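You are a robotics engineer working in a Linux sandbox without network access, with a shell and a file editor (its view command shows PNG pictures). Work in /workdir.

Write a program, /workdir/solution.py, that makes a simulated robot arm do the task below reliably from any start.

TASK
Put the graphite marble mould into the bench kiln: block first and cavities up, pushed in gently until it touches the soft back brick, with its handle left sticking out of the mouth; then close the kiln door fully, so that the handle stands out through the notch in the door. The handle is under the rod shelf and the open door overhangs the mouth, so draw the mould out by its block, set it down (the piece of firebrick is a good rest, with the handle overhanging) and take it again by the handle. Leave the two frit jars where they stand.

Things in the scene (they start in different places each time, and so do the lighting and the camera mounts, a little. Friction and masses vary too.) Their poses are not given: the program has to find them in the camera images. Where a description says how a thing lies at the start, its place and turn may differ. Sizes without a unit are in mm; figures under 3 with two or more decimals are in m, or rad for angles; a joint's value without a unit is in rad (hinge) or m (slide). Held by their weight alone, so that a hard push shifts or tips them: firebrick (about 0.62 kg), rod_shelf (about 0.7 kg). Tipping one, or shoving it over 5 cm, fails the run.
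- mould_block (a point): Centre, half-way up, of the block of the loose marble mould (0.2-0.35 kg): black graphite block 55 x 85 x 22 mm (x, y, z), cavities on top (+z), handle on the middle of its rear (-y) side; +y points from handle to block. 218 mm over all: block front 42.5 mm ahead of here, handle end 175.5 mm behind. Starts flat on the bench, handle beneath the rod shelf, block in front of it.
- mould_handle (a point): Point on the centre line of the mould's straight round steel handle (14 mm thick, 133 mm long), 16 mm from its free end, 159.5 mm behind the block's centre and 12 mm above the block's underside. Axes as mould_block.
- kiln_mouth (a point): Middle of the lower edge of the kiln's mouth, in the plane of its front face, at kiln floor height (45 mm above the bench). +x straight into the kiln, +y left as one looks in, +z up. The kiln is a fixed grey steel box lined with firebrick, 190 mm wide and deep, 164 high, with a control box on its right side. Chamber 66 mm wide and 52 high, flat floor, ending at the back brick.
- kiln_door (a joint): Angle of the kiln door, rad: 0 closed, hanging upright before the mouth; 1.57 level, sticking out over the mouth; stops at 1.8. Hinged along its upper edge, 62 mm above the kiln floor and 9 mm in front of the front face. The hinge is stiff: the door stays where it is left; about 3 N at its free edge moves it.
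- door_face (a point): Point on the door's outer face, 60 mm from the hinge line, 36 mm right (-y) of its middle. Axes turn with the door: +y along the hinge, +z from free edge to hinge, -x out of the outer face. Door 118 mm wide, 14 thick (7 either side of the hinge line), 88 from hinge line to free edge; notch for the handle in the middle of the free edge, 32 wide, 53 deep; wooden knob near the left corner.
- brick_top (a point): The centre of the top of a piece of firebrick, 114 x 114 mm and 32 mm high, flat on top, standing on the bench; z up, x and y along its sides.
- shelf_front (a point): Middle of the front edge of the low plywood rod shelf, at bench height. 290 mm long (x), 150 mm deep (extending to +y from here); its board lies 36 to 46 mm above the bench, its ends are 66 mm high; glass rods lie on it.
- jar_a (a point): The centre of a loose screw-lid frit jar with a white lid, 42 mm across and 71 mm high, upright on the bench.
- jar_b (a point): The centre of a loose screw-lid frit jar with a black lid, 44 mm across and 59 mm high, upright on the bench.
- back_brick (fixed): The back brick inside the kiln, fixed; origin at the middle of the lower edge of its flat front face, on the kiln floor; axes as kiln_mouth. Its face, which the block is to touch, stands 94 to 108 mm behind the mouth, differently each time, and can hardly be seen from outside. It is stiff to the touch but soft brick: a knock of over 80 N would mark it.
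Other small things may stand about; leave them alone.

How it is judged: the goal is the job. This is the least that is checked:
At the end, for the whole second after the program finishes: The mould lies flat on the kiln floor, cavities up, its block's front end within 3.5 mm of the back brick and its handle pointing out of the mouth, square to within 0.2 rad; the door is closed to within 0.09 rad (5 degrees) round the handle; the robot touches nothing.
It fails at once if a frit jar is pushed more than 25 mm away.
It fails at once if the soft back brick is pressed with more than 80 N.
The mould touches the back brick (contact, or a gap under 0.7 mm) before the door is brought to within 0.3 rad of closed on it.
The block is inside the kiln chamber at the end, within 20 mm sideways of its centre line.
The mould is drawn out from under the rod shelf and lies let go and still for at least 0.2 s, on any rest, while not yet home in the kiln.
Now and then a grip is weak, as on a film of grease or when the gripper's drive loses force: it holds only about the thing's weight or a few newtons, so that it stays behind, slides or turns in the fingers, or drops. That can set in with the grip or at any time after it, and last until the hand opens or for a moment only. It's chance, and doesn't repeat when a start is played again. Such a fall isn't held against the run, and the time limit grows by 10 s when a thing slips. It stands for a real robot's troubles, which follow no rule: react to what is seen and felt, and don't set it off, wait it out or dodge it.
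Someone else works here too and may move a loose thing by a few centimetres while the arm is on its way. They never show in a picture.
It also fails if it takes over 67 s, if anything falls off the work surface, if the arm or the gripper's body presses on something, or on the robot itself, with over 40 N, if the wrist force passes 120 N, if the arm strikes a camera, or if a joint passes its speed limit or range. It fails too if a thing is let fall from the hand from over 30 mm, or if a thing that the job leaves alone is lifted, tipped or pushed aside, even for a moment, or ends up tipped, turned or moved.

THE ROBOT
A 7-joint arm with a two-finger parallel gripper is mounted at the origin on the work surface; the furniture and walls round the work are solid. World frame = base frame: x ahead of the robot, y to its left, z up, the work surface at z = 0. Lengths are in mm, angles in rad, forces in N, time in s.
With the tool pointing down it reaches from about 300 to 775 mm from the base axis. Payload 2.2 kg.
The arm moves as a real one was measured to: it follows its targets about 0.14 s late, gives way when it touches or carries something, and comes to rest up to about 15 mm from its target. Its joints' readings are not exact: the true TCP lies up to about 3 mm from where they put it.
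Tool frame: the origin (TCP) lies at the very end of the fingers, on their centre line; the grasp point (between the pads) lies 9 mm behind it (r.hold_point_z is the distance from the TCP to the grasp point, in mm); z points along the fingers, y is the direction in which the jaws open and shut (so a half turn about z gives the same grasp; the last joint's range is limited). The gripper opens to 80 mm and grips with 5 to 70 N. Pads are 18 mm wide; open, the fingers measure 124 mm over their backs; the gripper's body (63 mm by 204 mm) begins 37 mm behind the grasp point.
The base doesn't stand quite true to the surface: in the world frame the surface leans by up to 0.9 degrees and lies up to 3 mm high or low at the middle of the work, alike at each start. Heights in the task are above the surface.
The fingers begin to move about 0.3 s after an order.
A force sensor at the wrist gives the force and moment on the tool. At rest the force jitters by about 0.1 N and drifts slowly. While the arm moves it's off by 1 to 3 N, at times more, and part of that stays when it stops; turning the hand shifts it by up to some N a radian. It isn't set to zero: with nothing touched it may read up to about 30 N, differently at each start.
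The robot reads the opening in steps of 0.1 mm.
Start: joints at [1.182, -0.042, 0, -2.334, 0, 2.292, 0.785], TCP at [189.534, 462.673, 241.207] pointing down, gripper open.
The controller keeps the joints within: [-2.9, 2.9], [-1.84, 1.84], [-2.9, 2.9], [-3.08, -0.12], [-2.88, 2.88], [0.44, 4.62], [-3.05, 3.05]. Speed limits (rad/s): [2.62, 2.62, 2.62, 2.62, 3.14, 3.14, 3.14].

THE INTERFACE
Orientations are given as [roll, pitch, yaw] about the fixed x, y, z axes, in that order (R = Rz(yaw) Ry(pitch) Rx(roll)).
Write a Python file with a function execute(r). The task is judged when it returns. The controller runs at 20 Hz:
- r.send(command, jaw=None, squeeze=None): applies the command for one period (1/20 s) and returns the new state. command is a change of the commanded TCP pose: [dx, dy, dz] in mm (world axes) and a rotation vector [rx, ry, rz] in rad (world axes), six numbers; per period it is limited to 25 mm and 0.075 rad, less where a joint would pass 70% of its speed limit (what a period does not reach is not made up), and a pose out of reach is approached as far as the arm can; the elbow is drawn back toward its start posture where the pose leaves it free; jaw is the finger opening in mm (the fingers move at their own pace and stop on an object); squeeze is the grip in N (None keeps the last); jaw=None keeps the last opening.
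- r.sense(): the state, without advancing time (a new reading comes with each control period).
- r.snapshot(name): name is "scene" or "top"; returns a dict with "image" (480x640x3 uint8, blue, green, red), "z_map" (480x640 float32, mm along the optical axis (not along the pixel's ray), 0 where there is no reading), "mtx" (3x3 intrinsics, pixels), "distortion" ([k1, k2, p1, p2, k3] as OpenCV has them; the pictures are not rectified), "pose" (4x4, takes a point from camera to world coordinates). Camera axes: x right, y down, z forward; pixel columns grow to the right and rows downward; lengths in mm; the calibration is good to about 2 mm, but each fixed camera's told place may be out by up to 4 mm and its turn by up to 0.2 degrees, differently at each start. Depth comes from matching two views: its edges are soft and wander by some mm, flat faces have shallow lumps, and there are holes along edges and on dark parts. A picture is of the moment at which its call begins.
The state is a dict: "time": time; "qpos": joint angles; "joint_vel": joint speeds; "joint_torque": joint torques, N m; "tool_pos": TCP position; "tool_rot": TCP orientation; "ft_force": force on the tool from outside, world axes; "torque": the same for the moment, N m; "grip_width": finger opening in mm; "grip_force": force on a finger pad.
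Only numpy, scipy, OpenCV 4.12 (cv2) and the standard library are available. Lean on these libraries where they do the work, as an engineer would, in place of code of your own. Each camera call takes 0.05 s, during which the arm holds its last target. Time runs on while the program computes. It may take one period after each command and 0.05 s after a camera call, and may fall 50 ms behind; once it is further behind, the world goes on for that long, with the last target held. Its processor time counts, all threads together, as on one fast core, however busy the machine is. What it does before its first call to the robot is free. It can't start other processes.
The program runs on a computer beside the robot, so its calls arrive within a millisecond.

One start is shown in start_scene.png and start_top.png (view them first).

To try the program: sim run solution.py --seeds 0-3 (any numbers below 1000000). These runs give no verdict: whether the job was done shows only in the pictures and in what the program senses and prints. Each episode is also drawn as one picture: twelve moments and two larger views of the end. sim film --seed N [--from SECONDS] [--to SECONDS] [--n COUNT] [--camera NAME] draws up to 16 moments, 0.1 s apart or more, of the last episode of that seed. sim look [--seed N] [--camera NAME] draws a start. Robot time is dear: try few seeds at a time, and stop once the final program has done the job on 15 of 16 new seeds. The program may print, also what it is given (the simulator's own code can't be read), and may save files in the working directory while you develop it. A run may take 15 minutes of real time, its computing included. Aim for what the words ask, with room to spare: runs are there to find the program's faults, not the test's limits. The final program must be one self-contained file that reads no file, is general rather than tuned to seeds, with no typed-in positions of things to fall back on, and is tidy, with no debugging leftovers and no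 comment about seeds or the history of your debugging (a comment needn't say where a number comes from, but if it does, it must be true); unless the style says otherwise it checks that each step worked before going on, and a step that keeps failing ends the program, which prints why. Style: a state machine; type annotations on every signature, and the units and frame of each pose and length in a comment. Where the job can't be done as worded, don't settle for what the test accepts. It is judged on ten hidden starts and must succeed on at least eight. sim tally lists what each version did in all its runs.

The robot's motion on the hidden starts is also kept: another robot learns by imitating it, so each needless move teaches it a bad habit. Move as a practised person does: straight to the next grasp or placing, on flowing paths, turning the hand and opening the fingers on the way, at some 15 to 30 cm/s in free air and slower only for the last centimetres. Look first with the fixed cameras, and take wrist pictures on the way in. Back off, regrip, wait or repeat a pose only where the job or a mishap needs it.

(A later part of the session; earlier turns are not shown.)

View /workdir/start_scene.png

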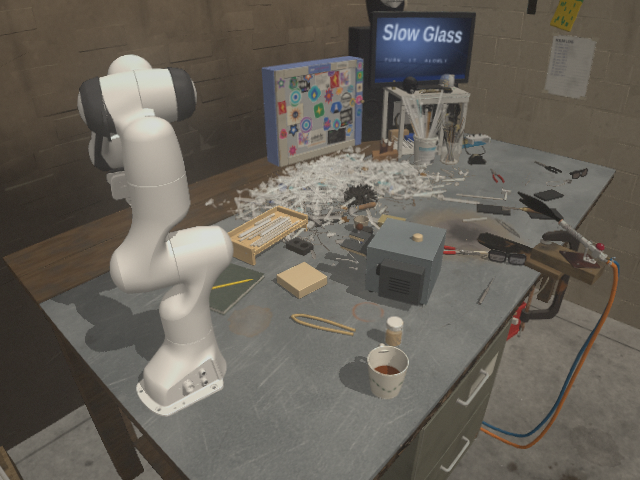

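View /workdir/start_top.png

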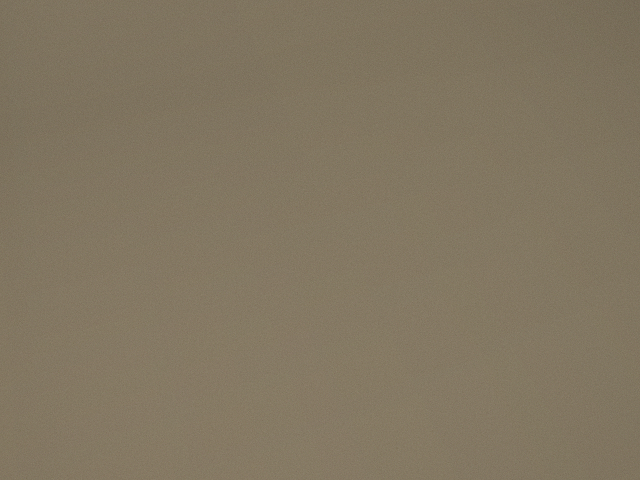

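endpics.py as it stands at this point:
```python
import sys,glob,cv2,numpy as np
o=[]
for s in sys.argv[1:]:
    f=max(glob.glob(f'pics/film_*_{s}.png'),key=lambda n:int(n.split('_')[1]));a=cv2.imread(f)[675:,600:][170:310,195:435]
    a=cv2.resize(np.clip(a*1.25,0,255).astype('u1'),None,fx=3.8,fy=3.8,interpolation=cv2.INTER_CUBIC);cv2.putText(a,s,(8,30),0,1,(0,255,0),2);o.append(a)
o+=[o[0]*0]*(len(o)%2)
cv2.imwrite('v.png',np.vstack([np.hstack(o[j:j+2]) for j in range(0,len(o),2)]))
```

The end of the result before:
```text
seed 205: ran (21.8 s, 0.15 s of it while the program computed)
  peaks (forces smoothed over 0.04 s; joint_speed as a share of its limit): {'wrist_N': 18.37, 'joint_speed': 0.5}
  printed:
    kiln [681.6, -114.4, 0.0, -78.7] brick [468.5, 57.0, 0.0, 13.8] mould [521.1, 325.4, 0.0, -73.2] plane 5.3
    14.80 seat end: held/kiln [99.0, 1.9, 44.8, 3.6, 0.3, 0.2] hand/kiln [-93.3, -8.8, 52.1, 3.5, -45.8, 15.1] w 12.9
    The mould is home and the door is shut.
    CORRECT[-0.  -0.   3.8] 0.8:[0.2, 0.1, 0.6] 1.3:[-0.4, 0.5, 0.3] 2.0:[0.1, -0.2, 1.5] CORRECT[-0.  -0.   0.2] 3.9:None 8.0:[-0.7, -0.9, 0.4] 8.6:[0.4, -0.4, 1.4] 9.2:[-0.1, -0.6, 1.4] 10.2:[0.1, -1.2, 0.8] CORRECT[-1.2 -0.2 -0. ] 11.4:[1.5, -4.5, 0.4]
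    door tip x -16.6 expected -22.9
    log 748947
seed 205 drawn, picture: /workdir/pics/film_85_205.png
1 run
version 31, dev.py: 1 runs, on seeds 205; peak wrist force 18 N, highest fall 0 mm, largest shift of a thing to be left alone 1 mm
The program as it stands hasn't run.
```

```bash
cd /workdir && python3 - <<'E'
import pickle,glob,numpy as np,solution as S
M=np.concatenate([S.box_edges((-88,-59,-7),(-10,-16,7),15),S.box_edges((-88,16,-7),(-10,59,7),15)])
for f in sorted(glob.glob('logs/*.pkl')):
    L,P,(K,B,H)=pickle.load(open(f,'rb'));s=[l for l in L if l['tag']=='seat']
    if not s: continue
    cam=S.Camera([p[2] for p in P[:2]]);v=S.View(cam,P[1][2]);sc=[];an=np.arange(1.2,1.85,.02)
    for a in an:
        T=K@S.pose(-9,0,107,0,a-np.pi/2);pc,_=v.visible(M,T);pc=pc[pc[:,:2,0].max(1)<-40];p,n=v.across(pc,T);off,w=v.nearest_edges(p,n,2);sc.append(np.mean(w*np.exp(-(off/.6)**2)))
    print(f[5:-4],'door',an[np.argmax(sc)].round(2),'depth',S.relative(K,s[-1]['held']@S.pose(42.5))[0,3].round(1),'tcp',S.relative(K,s[-1]['hand'])[0,3].round(1))
E
```

```text
1181324 door 1.74 depth 95.3 tcp -97.3
124011 door 1.5 depth 110.1 tcp -74.8
1360147 door 1.66 depth 102.3 tcp -95.2
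1396418 door 1.54 depth 97.9 tcp -98.7
1460752 door 1.56 depth 103.7 tcp -88.4
1649744 door 1.82 depth 95.4 tcp -97.0
180761 door 1.52 depth 101.6 tcp -93.4
192557 door 1.74 depth 99.2 tcp -94.0
21541 door 1.72 depth 103.4 tcp -86.5
295737 door 1.5 depth 95.7 tcp -93.8
301359 door 1.54 depth 92.8 tcp -103.6
349774 door 1.62 depth 105.7 tcp -84.0
414111 door 1.68 depth 102.5 tcp -89.7
48104 door 1.52 depth 103.0 tcp -85.5
545866 door 1.66 depth 100.3 tcp -91.6
645574 door 1.66 depth 104.9 tcp -86.4
656367 door 1.54 depth 102.6 tcp -88.5
664806 door 1.56 depth 96.4 tcp -95.4
712787 door 1.58 depth 105.1 tcp -84.5
748947 door 1.5 depth 98.9 tcp -93.4
979636 door 1.54 depth 92.5 tcp -99.9
```

```bash
cd /workdir && cat > margin.txt <<'E'
_lh=Job.leave_handle
def lh(self):
    a=self.arm;self.open_fingers(26.);a.wait(.3);h=a.hand;x0=relative(self.kiln,h)[0,3]
    hit=a.feel(pose(*25*self.kiln[:3,0])@h,10,a.resisted(self.kiln[:3,0],4))
    print('MARGIN',hit,(relative(self.kiln,a.hand)[0,3]-x0).round(1));a.move(h,40);return _lh(self)
Job.leave_handle=lh
E
cat solution.py harness.txt margin.txt > dev.py; sim run dev.py --seeds 106; sim tally | tail -2
```

```text
seed 106: ran (24.97 s, 0.17 s of it while the program computed)
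  peaks (forces smoothed over 0.04 s; joint_speed as a share of its limit): {'wrist_N': 24.67, 'joint_speed': 0.6}
  printed:
    kiln [622.1, -185.0, 0.0, -72.1] brick [434.2, 6.3, 0.0, 8.7] mould [508.4, 290.1, 0.0, -96.7] plane 12.7
    15.47 seat end: held/kiln [110.3, 0.0, 44.7, 0.2, 0.2, 0.2] hand/kiln [-82.3, 1.1, 50.5, 0.1, -45.9, 15.0] w 12.8
    MARGIN True 10.8
    The mould is home and the door is shut.
    CORRECT[-0.  -0.  11.8] 0.8:[0.1, 0.0, 0.4] 1.3:[-0.1, -0.1, 0.3] 1.9:[0.4, -0.4, -0.8] 2.2:[-0.8, -0.1, 0.8] CORRECT[-0.  -0.   0.2] 4.0:[0.8, -9.3, 1.4] 8.1:[-6.4, -7.2, 0.2] 8.6:[0.2, -7.3, -0.4] 9.2:[-0.1, -7.3, 0.0] 9.6:[0.6, -7.2, 0.9] 10.6:[-0.2, -6.5, 1.6] CORRECT[-6.1 -2.   0. ] 11.7:[0.9, -6.1, -0.1]
    door tip x -19.1 expected -22.9
    log 124011
seed 106 drawn, picture: /workdir/pics/film_86_106.png
1 run
version 32, dev.py: 1 runs, on seeds 106; peak wrist force 25 N, highest fall 0 mm, largest shift of a thing to be left alone 0 mm
The program as it stands hasn't run.
```

```bash
cd /workdir && diff sol_v27.py solution.py | grep '^>' ; md5sum solution.py; sim run solution.py --seeds 300-303 | grep -v drawn; python3 endpics.py 300 301 302 303; sim tally | tail -1
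```

View /workdir/v.png

```text
> BEHIND_DOOR = ((-190.0, 20.0, 0.0), (0.0, 250.0, 71.0))  # corners: a jar may stand here unseen
>     def jar_on(self, spots: Array) -> bool:
>         """Whether coloured frit hides part of a row of spots on the bench (mm, bench frame)."""
>         blue, _, red = self.patches(self.colour, self.camera.project(spots), 0)[:, 0, 0].T
>         tint = np.log((blue + 8) / (red + 8))
>         return bool(np.sum(abs(tint - np.median(tint)) > 0.12) >= 3)
> 
>     return Grip(hand, 46.0, HANDLE_WIDTH, 24.0, lean > 0.7)
> # Leant just enough to keep the gripper's body behind the open door, and rolled so that its
> # left end passes over a jar.
> KILN_ROLL = 0.26  # rad
> KILN_GRIPS = [handle_grip(lean, 0.0, KILN_ROLL) for lean in (0.8, 0.73)]
> LINED_UP_X = -20.0  # mm, kiln frame: from here on the block's front goes straight in
> SLANT = 0.55  # until then it comes from the right at this slope, to keep off the hidden space
> LANE_EDGE = [(x, 36.0, 0.0) for x in range(-185, -70, 4)]  # mm, kiln frame: left of the fingers
> SKEW = 0.06  # rad: turns the handle away from a jar that stands over that edge
>         self.skew = SKEW if view.jar_on(transform(self.kiln, LANE_EDGE)) else 0.0  # rad
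>         across += self.skew * np.clip(depth / 2, 0.0, NOSE_X)  # centres a skew block's middle
>         nose = pose(depth, across, FLOOR_Z + height, self.skew)  # mm, kiln frame
>         return self.kiln @ nose @ pose(-NOSE_X) @ self.hand_on_mould
>         Sideways, a mould that the hand has set down is known better than the camera can
>         place it, so the handle grips allow for a larger difference.
>         else:
>             self.mould = self.mould @ pose(x, yaw=turn if abs(turn) > 0.035 else 0.0)
>             return bool(body[:, 0].max() > HINGE_X - DOOR_LENGTH - 1)
>         self.open_fingers(26.0)
>         self.open_fingers(26.0)
>         across = relative(self.kiln, arm.hand)[1, 3] - 7  # mm, kiln frame y: along the roll
>         arm.move(self.kiln @ pose(edge - 24, across, 80.0, 0.0, -0.8, KILN_ROLL), NEAR)
>         arm.move(self.kiln @ pose(edge - 24, -22.0, 148.0, pitch=-0.5), TRAVEL)
b4cfae63f44e84c3a666516ea42f123c  solution.py
seed 300: ran (22.14 s, 0.09 s of it while the program computed)
  peaks (forces smoothed over 0.04 s; joint_speed as a share of its limit): {'wrist_N': 17.91, 'joint_speed': 0.61}
  printed:
    The mould is home and the door is shut.
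seed 301: ran (22.08 s, 0.08 s of it while the program computed)
  peaks (forces smoothed over 0.04 s; joint_speed as a share of its limit): {'wrist_N': 24.26, 'joint_speed': 0.62}
  printed:
    The mould is home and the door is shut.
seed 302: ran (25.06 s, 0.21 s of it while the program computed)
  peaks (forces smoothed over 0.04 s; joint_speed as a share of its limit): {'wrist_N': 18.01, 'joint_speed': 0.54}
  printed:
    CARRY_TO_KILN: the handle turned in the fingers
    The mould is home and the door is shut.
seed 303: ran (25.0 s, 0.1 s of it while the program computed)
  peaks (forces smoothed over 0.04 s; joint_speed as a share of its limit): {'wrist_N': 19.46, 'joint_speed': 0.52}
  printed:
    CARRY_TO_KILN: the handle turned in the fingers
    The mould is home and the door is shut.
4 run
version 33, solution.py as it stands: 4 runs, on seeds 300-303; peak wrist force 24 N, highest fall 0 mm, largest shift of a thing to be left alone 0 mm
```

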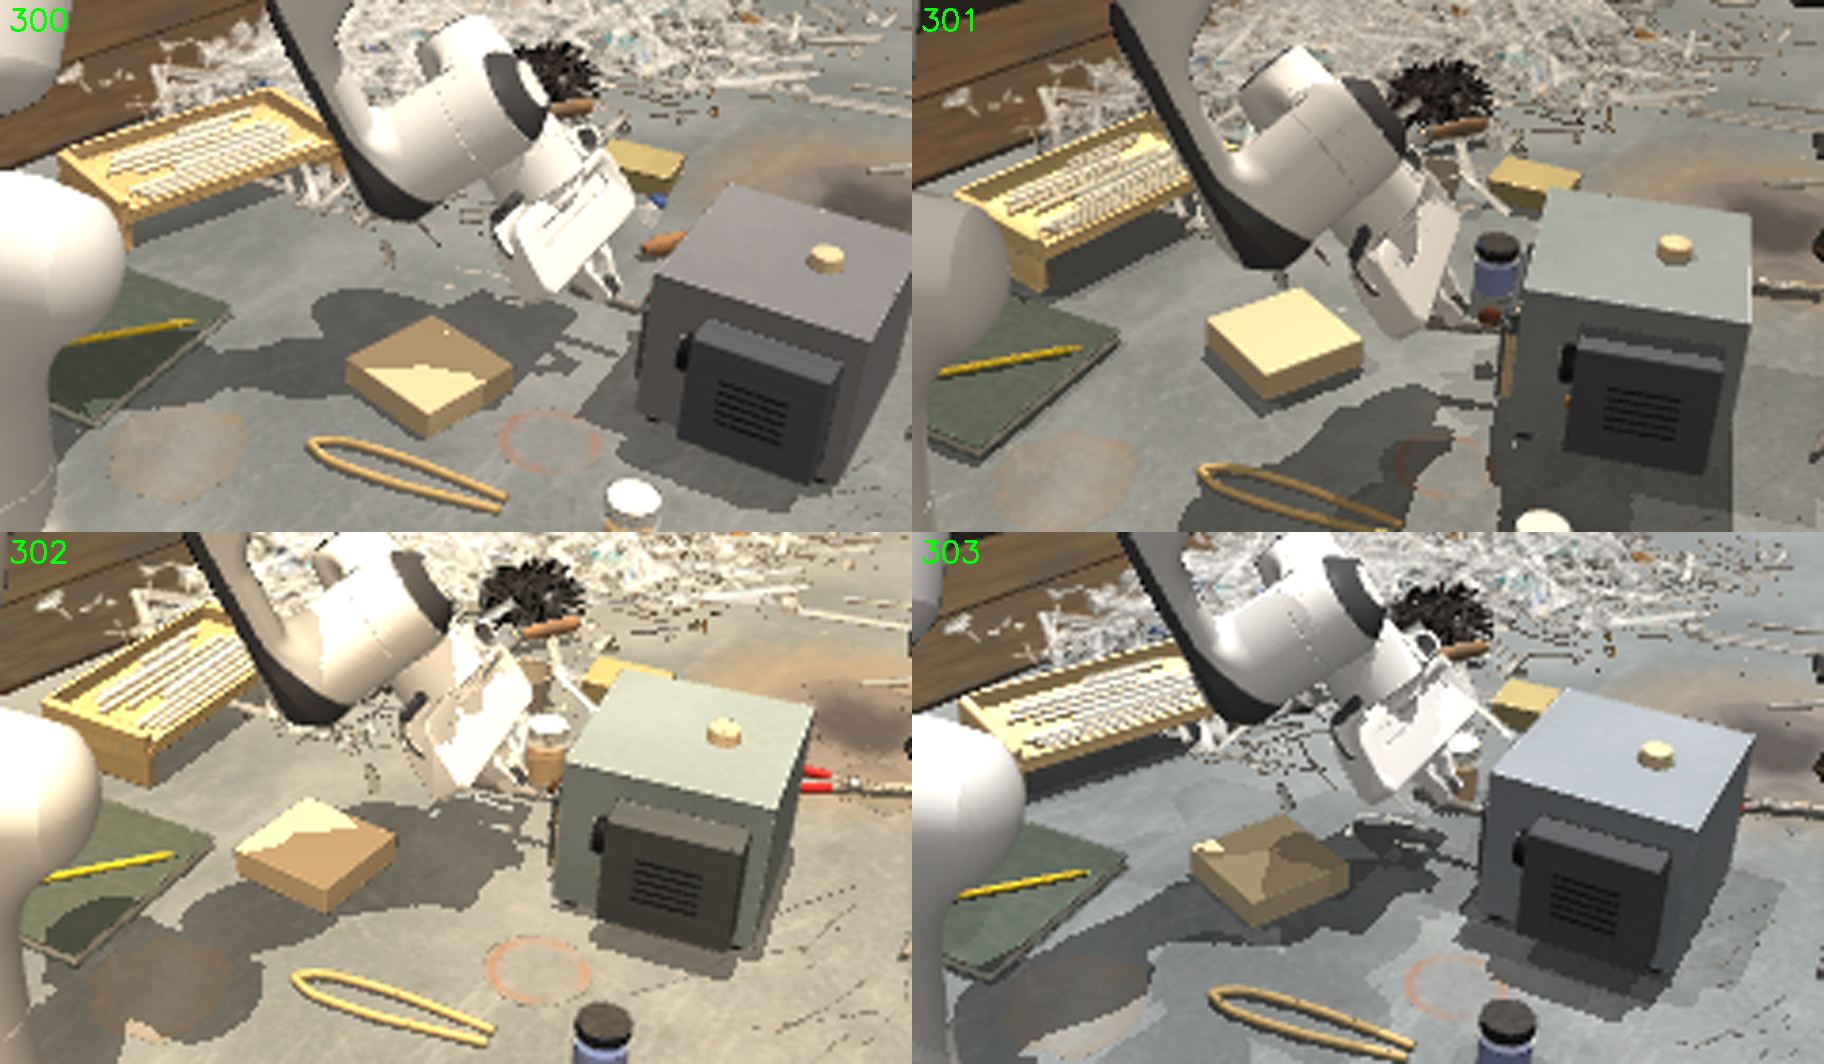

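```bash
cd /workdir && sim run solution.py --seeds 304-307 | grep -v drawn; python3 endpics.py 304 305 306 307; sim tally | tail -1
```

View /workdir/v.png

```text
seed 304: ran (24.92 s, 0.12 s of it while the program computed)
  peaks (forces smoothed over 0.04 s; joint_speed as a share of its limit): {'wrist_N': 19.36, 'joint_speed': 0.58}
  printed:
    CARRY_TO_KILN: the handle turned in the fingers
    The mould is home and the door is shut.
seed 305: ran (22.02 s, 0.23 s of it while the program computed)
  peaks (forces smoothed over 0.04 s; joint_speed as a share of its limit): {'wrist_N': 19.45, 'joint_speed': 0.67}
  printed:
    The mould is home and the door is shut.
seed 306: ran (21.98 s, 0.13 s of it while the program computed)
  peaks (forces smoothed over 0.04 s; joint_speed as a share of its limit): {'wrist_N': 19.26, 'joint_speed': 0.61}
  printed:
    The mould is home and the door is shut.
seed 307: ran (22.21 s, 0.11 s of it while the program computed)
  peaks (forces smoothed over 0.04 s; joint_speed as a share of its limit): {'wrist_N': 19.9, 'joint_speed': 0.61}
  printed:
    The mould is home and the door is shut.
4 run
version 33, solution.py as it stands: 8 runs, on seeds 300-307; peak wrist force 24 N, highest fall 0 mm, largest shift of a thing to be left alone 0 mm
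```

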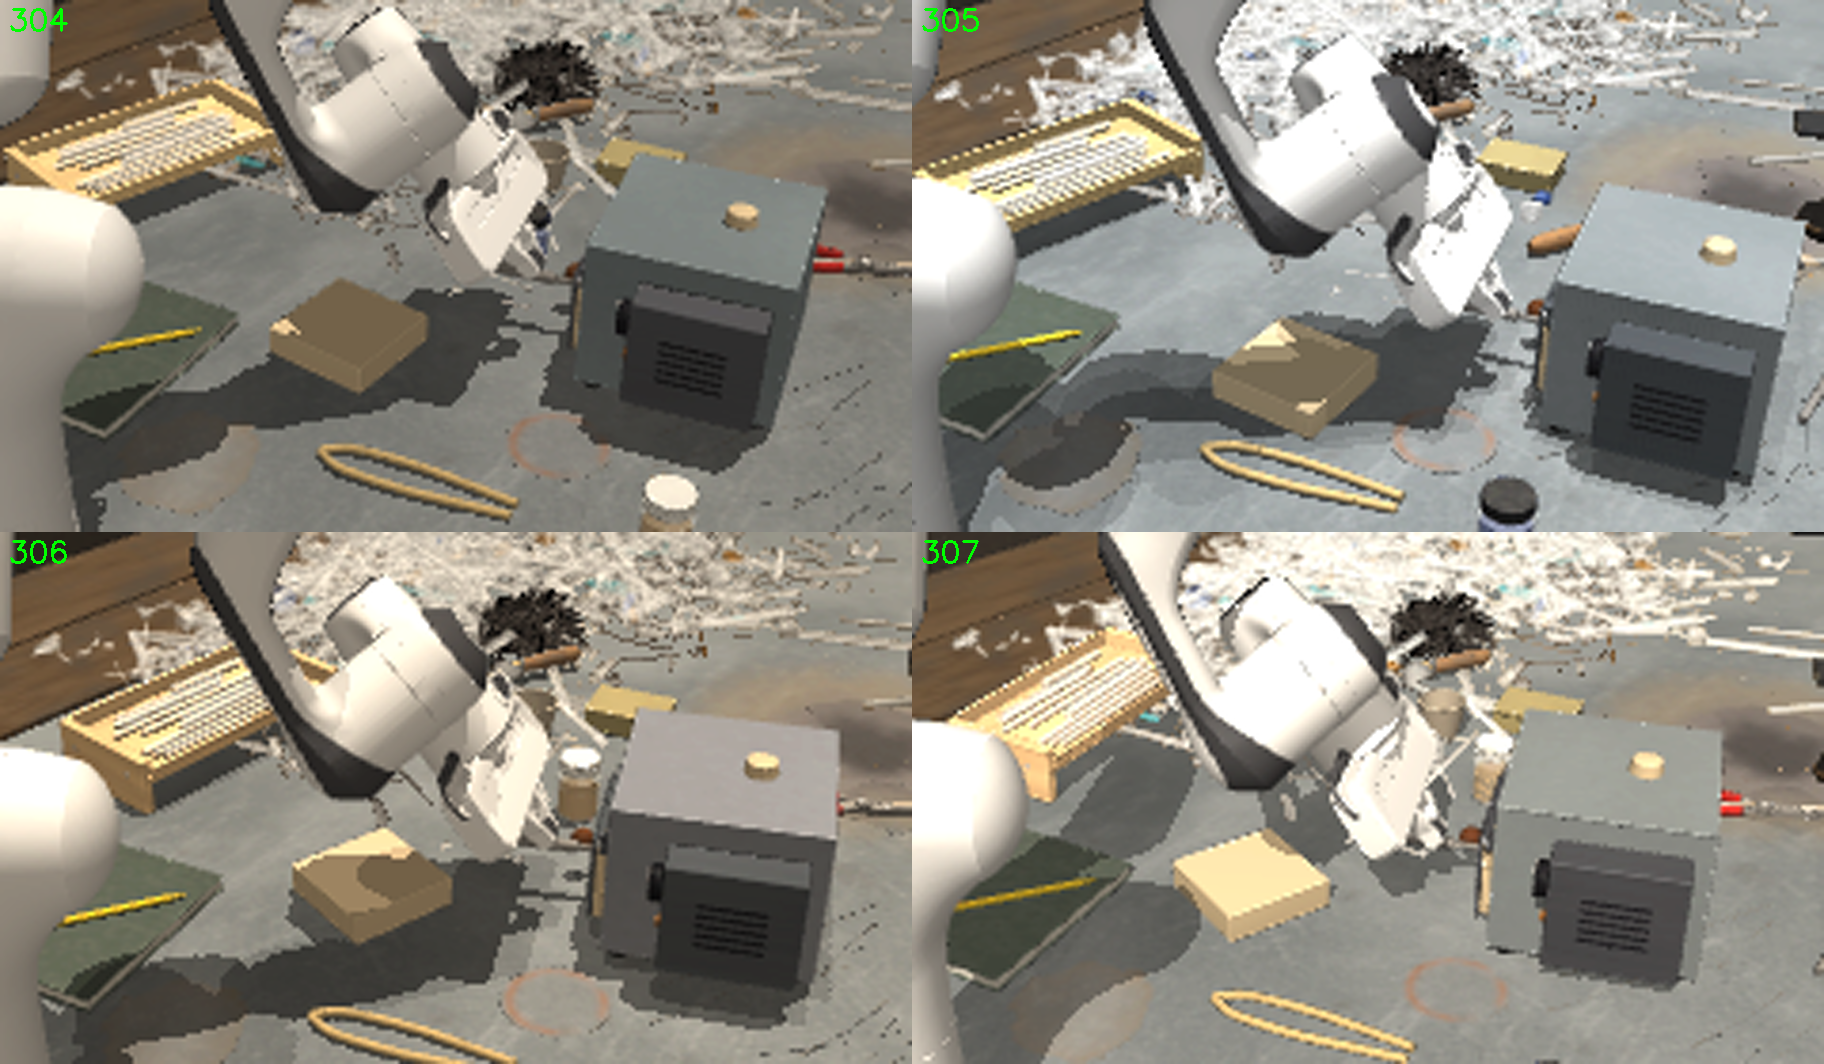

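```bash
cd /workdir && python3 - <<'E'
import pickle,glob,numpy as np,solution as S
for f in sorted(glob.glob('logs/*.pkl')):
    L,P,(K,B,H)=pickle.load(open(f,'rb'));idx=[i for i,l in enumerate(L) if l['tag']=='carry_to_kiln' and L[i-1]['tag']!='carry_to_kiln']
    if not idx: continue
    i=idx[-1];lm=lambda l:np.array(l['torque'])@l['bench'][:3,:3]+1.7*np.cross(l['hand'][:3,2],S.DOWN)
    j=i
    while L[j]['grip_width']<40: j-=1
    e=lm(L[j]);w=[(lm(l)-e)@l['hand'][:3,1] for l in L[i:i+60] if l['held'][2,3]>44 and S.relative(K,l['held']@S.pose(42.5))[0,3]<8 and l['grip_force']>60]
    print(f[5:-4],'lean',-S.coordinates(L[i]['hand'])[4].round(2),'first',np.round(w[:3],2),'min',np.round(min(w),2),'median',np.round(np.median(w),2))
E
for s in 302 303 304; do sim film --seed $s --from 10 --to 12.1 --n 8 >/dev/null; done; python3 - <<'E'
import cv2,glob,os,numpy as np
R=[]
for s in (302,303,304):
    f=max(glob.glob(f'pics/part_*_{s}.png'),key=os.path.getmtime);a=cv2.imread(f);h,w=225,300;o=[]
    for i in range(8):
        t=a[i//4*h:(i//4+1)*h,i%4*w:(i%4+1)*w];c=t[int(h*.45):int(h*.65),int(w*.38):int(w*.56)]
        c=cv2.resize(np.clip(c*1.3,0,255).astype('u1'),(238,200),interpolation=cv2.INTER_CUBIC);c[:14,:80]=t[:14,:80];o.append(c)
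    R.append(np.hstack(o))
cv2.imwrite('v.png',np.vstack(R))
E
```

View /workdir/v.png

```text
1181324 lean 0.96 first [0.83 0.82 0.87] min 0.82 median 0.91
124011 lean 0.8 first [0.73 0.76 0.65] min 0.57 median 0.66
1360147 lean 1.05 first [1.06 0.84 0.88] min 0.84 median 1.01
1396418 lean 1.05 first [0.64 0.59 0.58] min 0.57 median 0.66
1460752 lean 0.96 first [0.78 0.66 0.66] min 0.66 median 0.76
1649744 lean 0.96 first [0.76 0.68 0.64] min 0.64 median 0.73
180761 lean 0.95 first [0.87 0.8  0.82] min 0.76 median 0.86
192557 lean 1.05 first [0.81 0.76 0.73] min 0.73 median 0.81
21541 lean 1.05 first [0.87 0.76 0.8 ] min 0.76 median 0.84
295737 lean 1.05 first [0.8  0.79 0.85] min 0.77 median 0.89
301359 lean 1.05 first [0.67 0.57 0.63] min 0.57 median 0.7
349774 lean 1.05 first [0.72 0.72 0.72] min 0.68 median 0.79
414111 lean 1.05 first [0.58 0.49 0.61] min 0.49 median 0.68
48104 lean 0.96 first [0.66 0.5  0.59] min 0.5 median 0.64
545866 lean 0.95 first [0.91 0.71 0.68] min 0.68 median 0.78
645574 lean 1.05 first [0.81 0.87 0.83] min 0.76 median 0.87
656367 lean 1.05 first [0.76 0.62 0.74] min 0.62 median 0.74
664806 lean 0.95 first [0.65 0.69 0.73] min 0.65 median 0.77
712787 lean 0.95 first [0.87 0.74 0.7 ] min 0.69 median 0.76
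748947 lean 0.81 first [0.67 0.65 0.56] min 0.56 median 0.65
979636 lean 0.95 first [0.74 0.58 0.69] min 0.58 median 0.81
```

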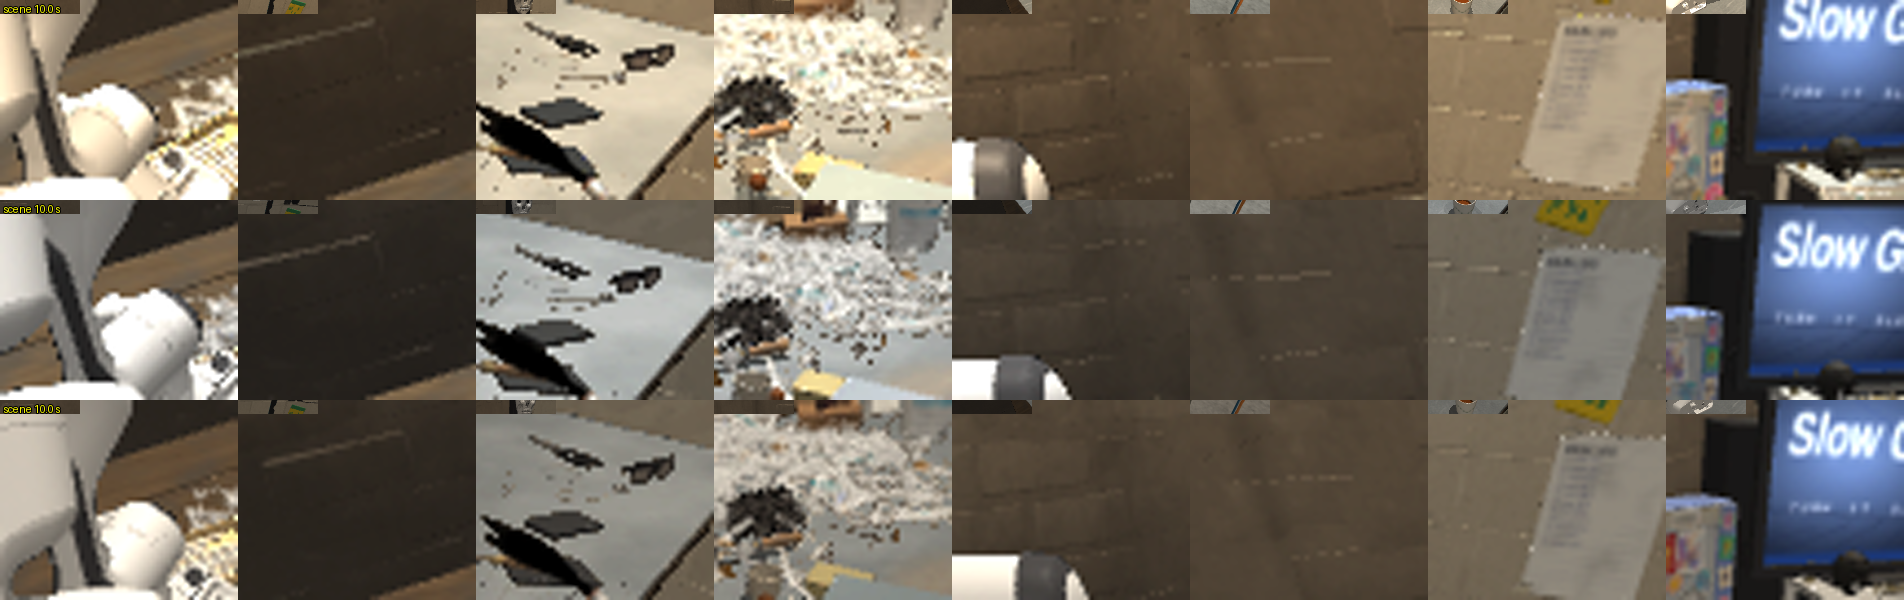

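```bash
cd /workdir && python3 - <<'E'
import cv2,glob,os,numpy as np
R=[]
for s in (302,303,304):
    f=max(glob.glob(f'pics/part_*_{s}.png'),key=os.path.getmtime);a=cv2.imread(f);print(a.shape)
    n=3 if a.shape[0]==900 else 2;w=a.shape[1]//n;h=w*3//4;o=[]
    for i in range(2,8):
        t=a[i//n*h:(i//n+1)*h,i%n*w:(i%n+1)*w];c=t[int(h*.45):int(h*.65),int(w*.38):int(w*.56)]
        c=cv2.resize(np.clip(c*1.3,0,255).astype('u1'),(315,262),interpolation=cv2.INTER_CUBIC);c[:14,:80]=t[:14,:80];o.append(c)
    R.append(np.hstack(o))
cv2.imwrite('v.png',np.vstack(R))
E
```

View /workdir/v.png

```text
(900, 1200, 3)
(900, 1200, 3)
(900, 1200, 3)
```

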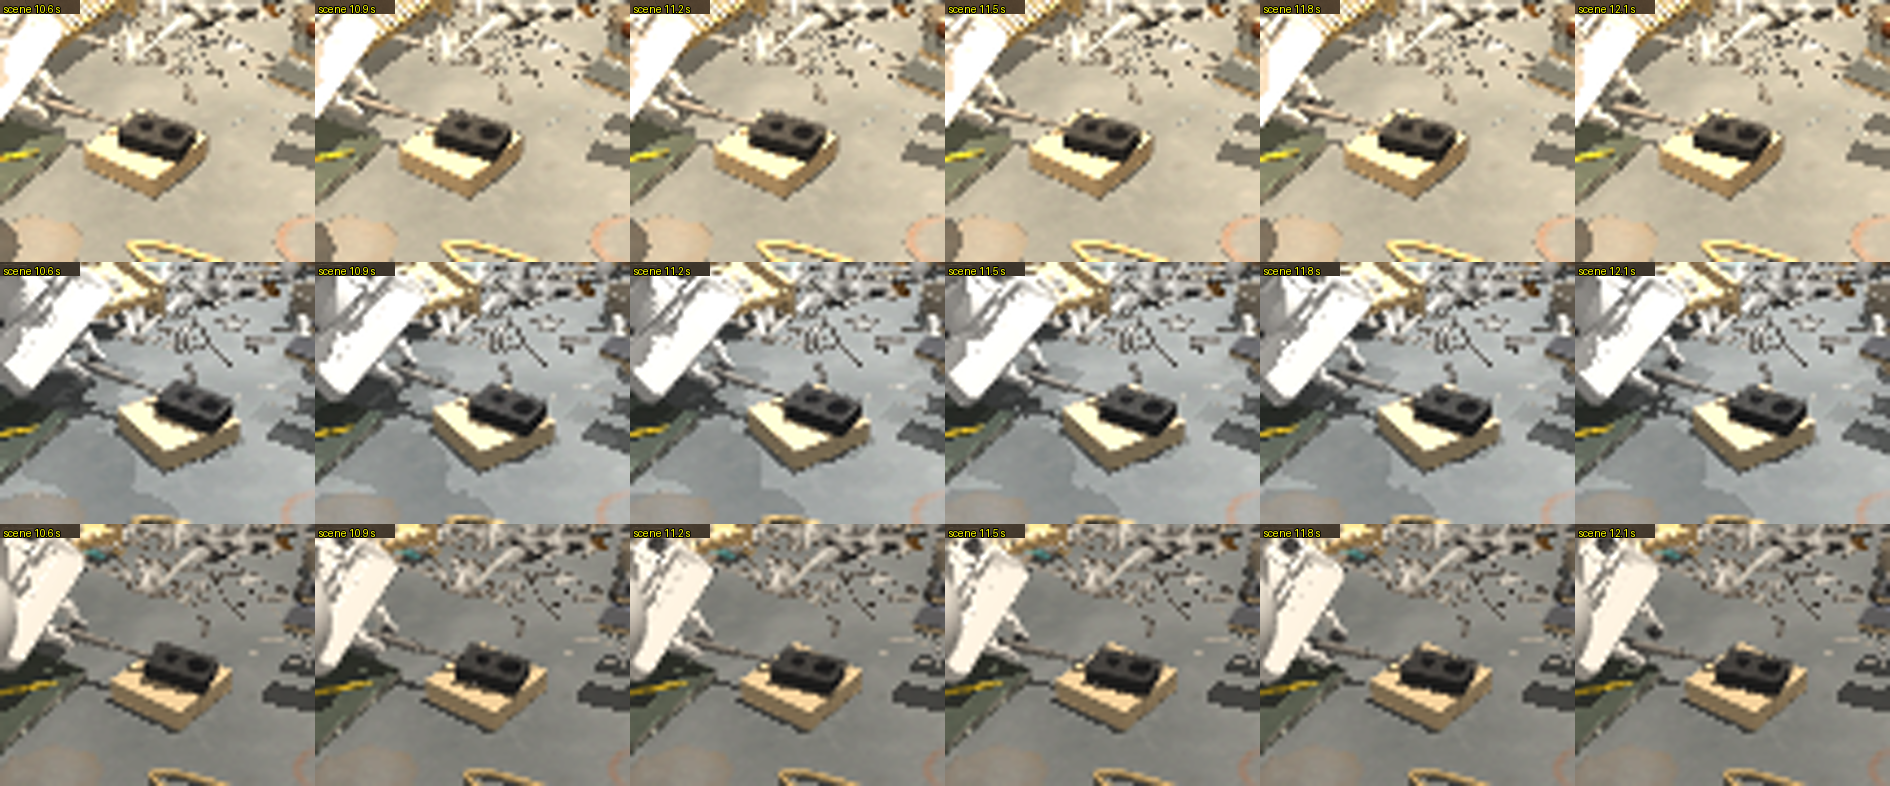

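```bash
cd /workdir && sim run solution.py --seeds 308-311 | grep -v drawn; python3 endpics.py 308 309 310 311; sim tally | tail -1
```

View /workdir/v.png

```text
seed 308: ran (21.74 s, 0.14 s of it while the program computed)
  peaks (forces smoothed over 0.04 s; joint_speed as a share of its limit): {'wrist_N': 20.69, 'joint_speed': 0.55}
  printed:
    The mould is home and the door is shut.
seed 309: ran (21.41 s, 0.16 s of it while the program computed)
  peaks (forces smoothed over 0.04 s; joint_speed as a share of its limit): {'wrist_N': 17.4, 'joint_speed': 0.54}
  printed:
    The mould is home and the door is shut.
seed 310: ran (21.33 s, 0.13 s of it while the program computed)
  peaks (forces smoothed over 0.04 s; joint_speed as a share of its limit): {'wrist_N': 19.12, 'joint_speed': 0.59}
  printed:
    The mould is home and the door is shut.
seed 311: ran (21.62 s, 0.12 s of it while the program computed)
  peaks (forces smoothed over 0.04 s; joint_speed as a share of its limit): {'wrist_N': 22.65, 'joint_speed': 0.55}
  printed:
    The mould is home and the door is shut.
4 run
version 33, solution.py as it stands: 12 runs, on seeds 300-311; peak wrist force 24 N, highest fall 0 mm, largest shift of a thing to be left alone 0 mm
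```

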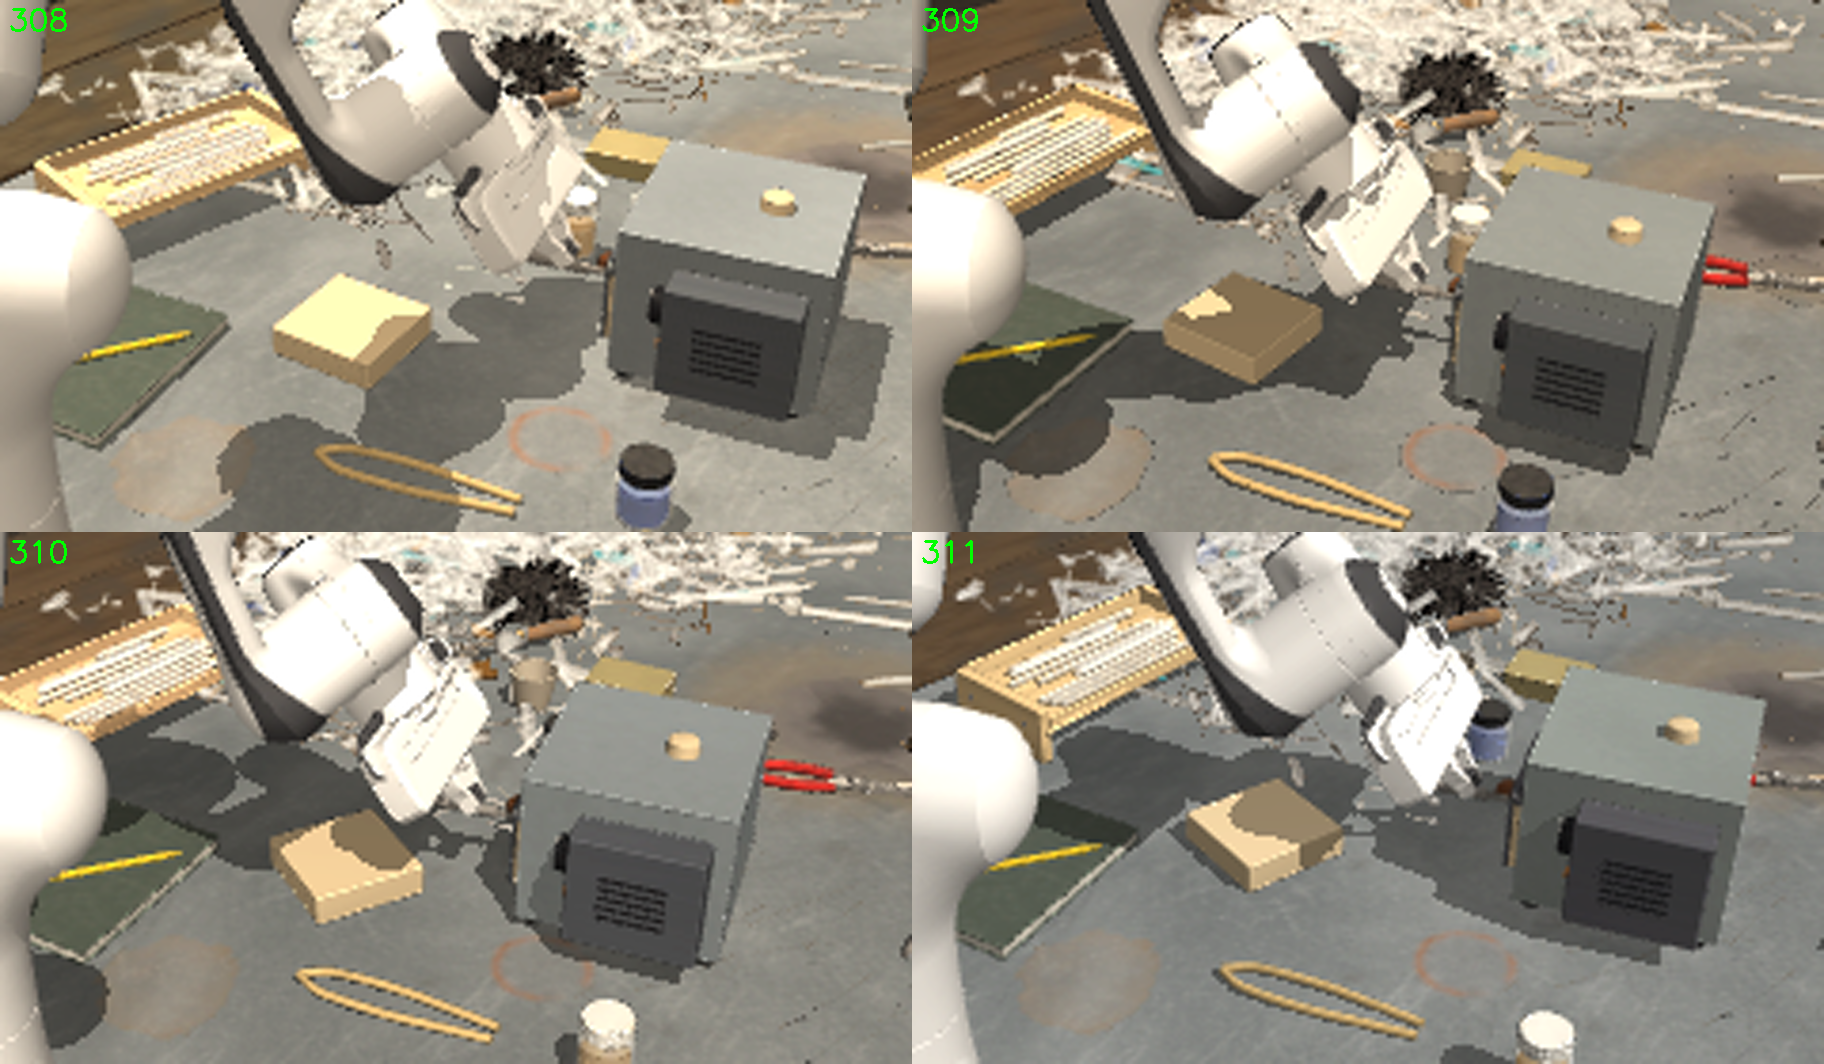

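```bash
cd /workdir && sim run solution.py --seeds 312-315 | grep -v drawn; python3 endpics.py 312 313 314 315; sim tally; md5sum solution.py
```

View /workdir/v.png

```text
seed 312: ran (21.76 s, 0.21 s of it while the program computed)
  peaks (forces smoothed over 0.04 s; joint_speed as a share of its limit): {'wrist_N': 15.38, 'joint_speed': 0.53}
  printed:
    The mould is home and the door is shut.
seed 313: ran (21.65 s, 0.1 s of it while the program computed)
  peaks (forces smoothed over 0.04 s; joint_speed as a share of its limit): {'wrist_N': 19.45, 'joint_speed': 0.53}
  printed:
    The mould is home and the door is shut.
seed 314: ran (22.05 s, 0.1 s of it while the program computed)
  peaks (forces smoothed over 0.04 s; joint_speed as a share of its limit): {'wrist_N': 16.66, 'joint_speed': 0.63}
  printed:
    The mould is home and the door is shut.
seed 315: ran (21.97 s, 0.12 s of it while the program computed)
  peaks (forces smoothed over 0.04 s; joint_speed as a share of its limit): {'wrist_N': 19.91, 'joint_speed': 0.6}
  printed:
    The mould is home and the door is shut.
4 run
versions 1-21: 58 runs
version 22, dev.py: 3 runs, on seeds 17,22,26; peak wrist force 23 N, highest fall 0 mm, largest shift of a thing to be left alone 0 mm
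version 23, dev.py: 1 runs, on seeds 28; peak wrist force 17 N, highest fall 0 mm, largest shift of a thing to be left alone 4 mm
version 24, dev.py: 1 runs, on seeds 4; peak wrist force 17 N, highest fall 2 mm, largest shift of a thing to be left alone 0 mm
version 25, solution.py: 8 runs, on seeds 100-107; peak wrist force 21 N, highest fall 0 mm, largest shift of a thing to be left alone 0 mm
version 26, dev.py: 1 runs, on seeds 106; peak wrist force 20 N, highest fall 0 mm, largest shift of a thing to be left alone 0 mm
version 27, solution.py: 9 runs, on seeds 106,200-207; peak wrist force 21 N, highest fall 0 mm, largest shift of a thing to be left alone 26 mm
version 28, dev.py: 1 runs, on seeds 201; peak wrist force 22 N, highest fall 0 mm, largest shift of a thing to be left alone 0 mm
version 29, probe2.py: 1 runs, on seeds 205; peak wrist force 0 N, highest fall 0 mm, largest shift of a thing to be left alone 0 mm
version 30, dev.py: 1 runs, on seeds 205; peak wrist force 17 N, highest fall 0 mm, largest shift of a thing to be left alone 23 mm
version 31, dev.py: 1 runs, on seeds 205; peak wrist force 18 N, highest fall 0 mm, largest shift of a thing to be left alone 1 mm
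version 32, dev.py: 1 runs, on seeds 106; peak wrist force 25 N, highest fall 0 mm, largest shift of a thing to be left alone 0 mm
version 33, solution.py as it stands: 16 runs, on seeds 300-315; peak wrist force 24 N, highest fall 0 mm, largest shift of a thing to be left alone 0 mm
b4cfae63f44e84c3a666516ea42f123c  solution.py
```

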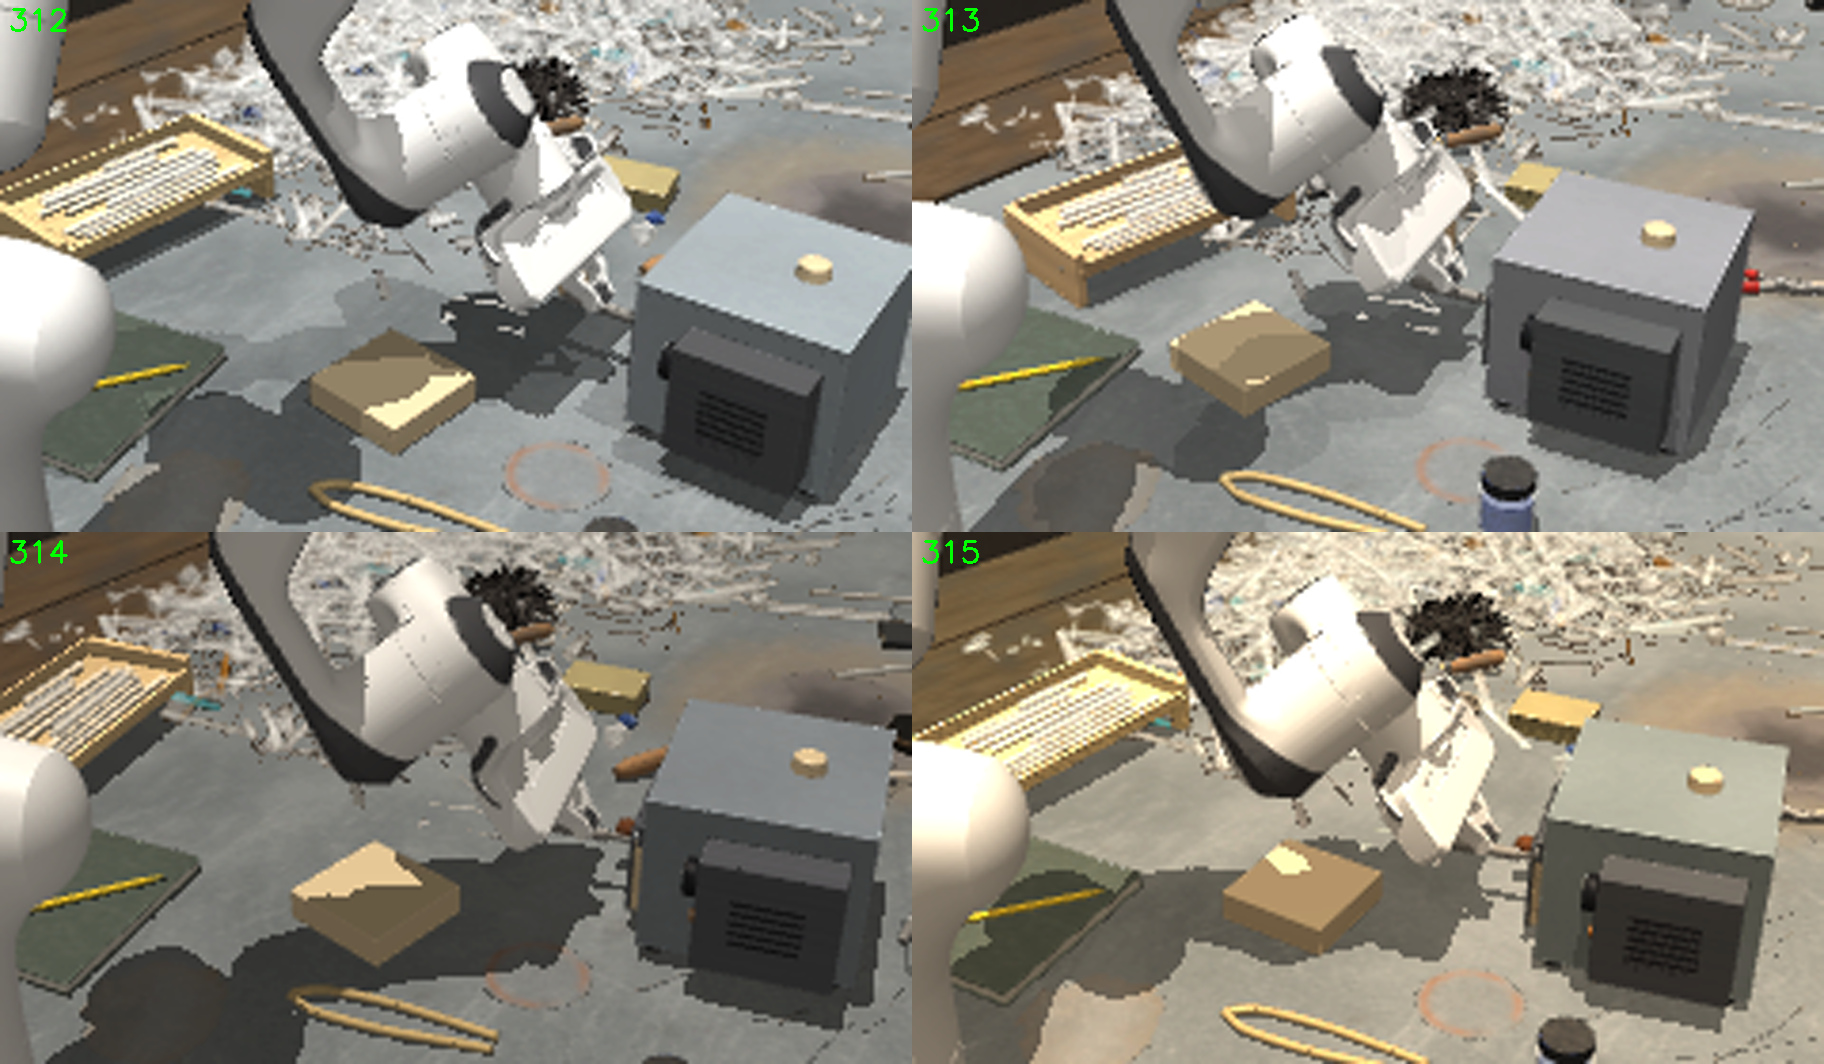

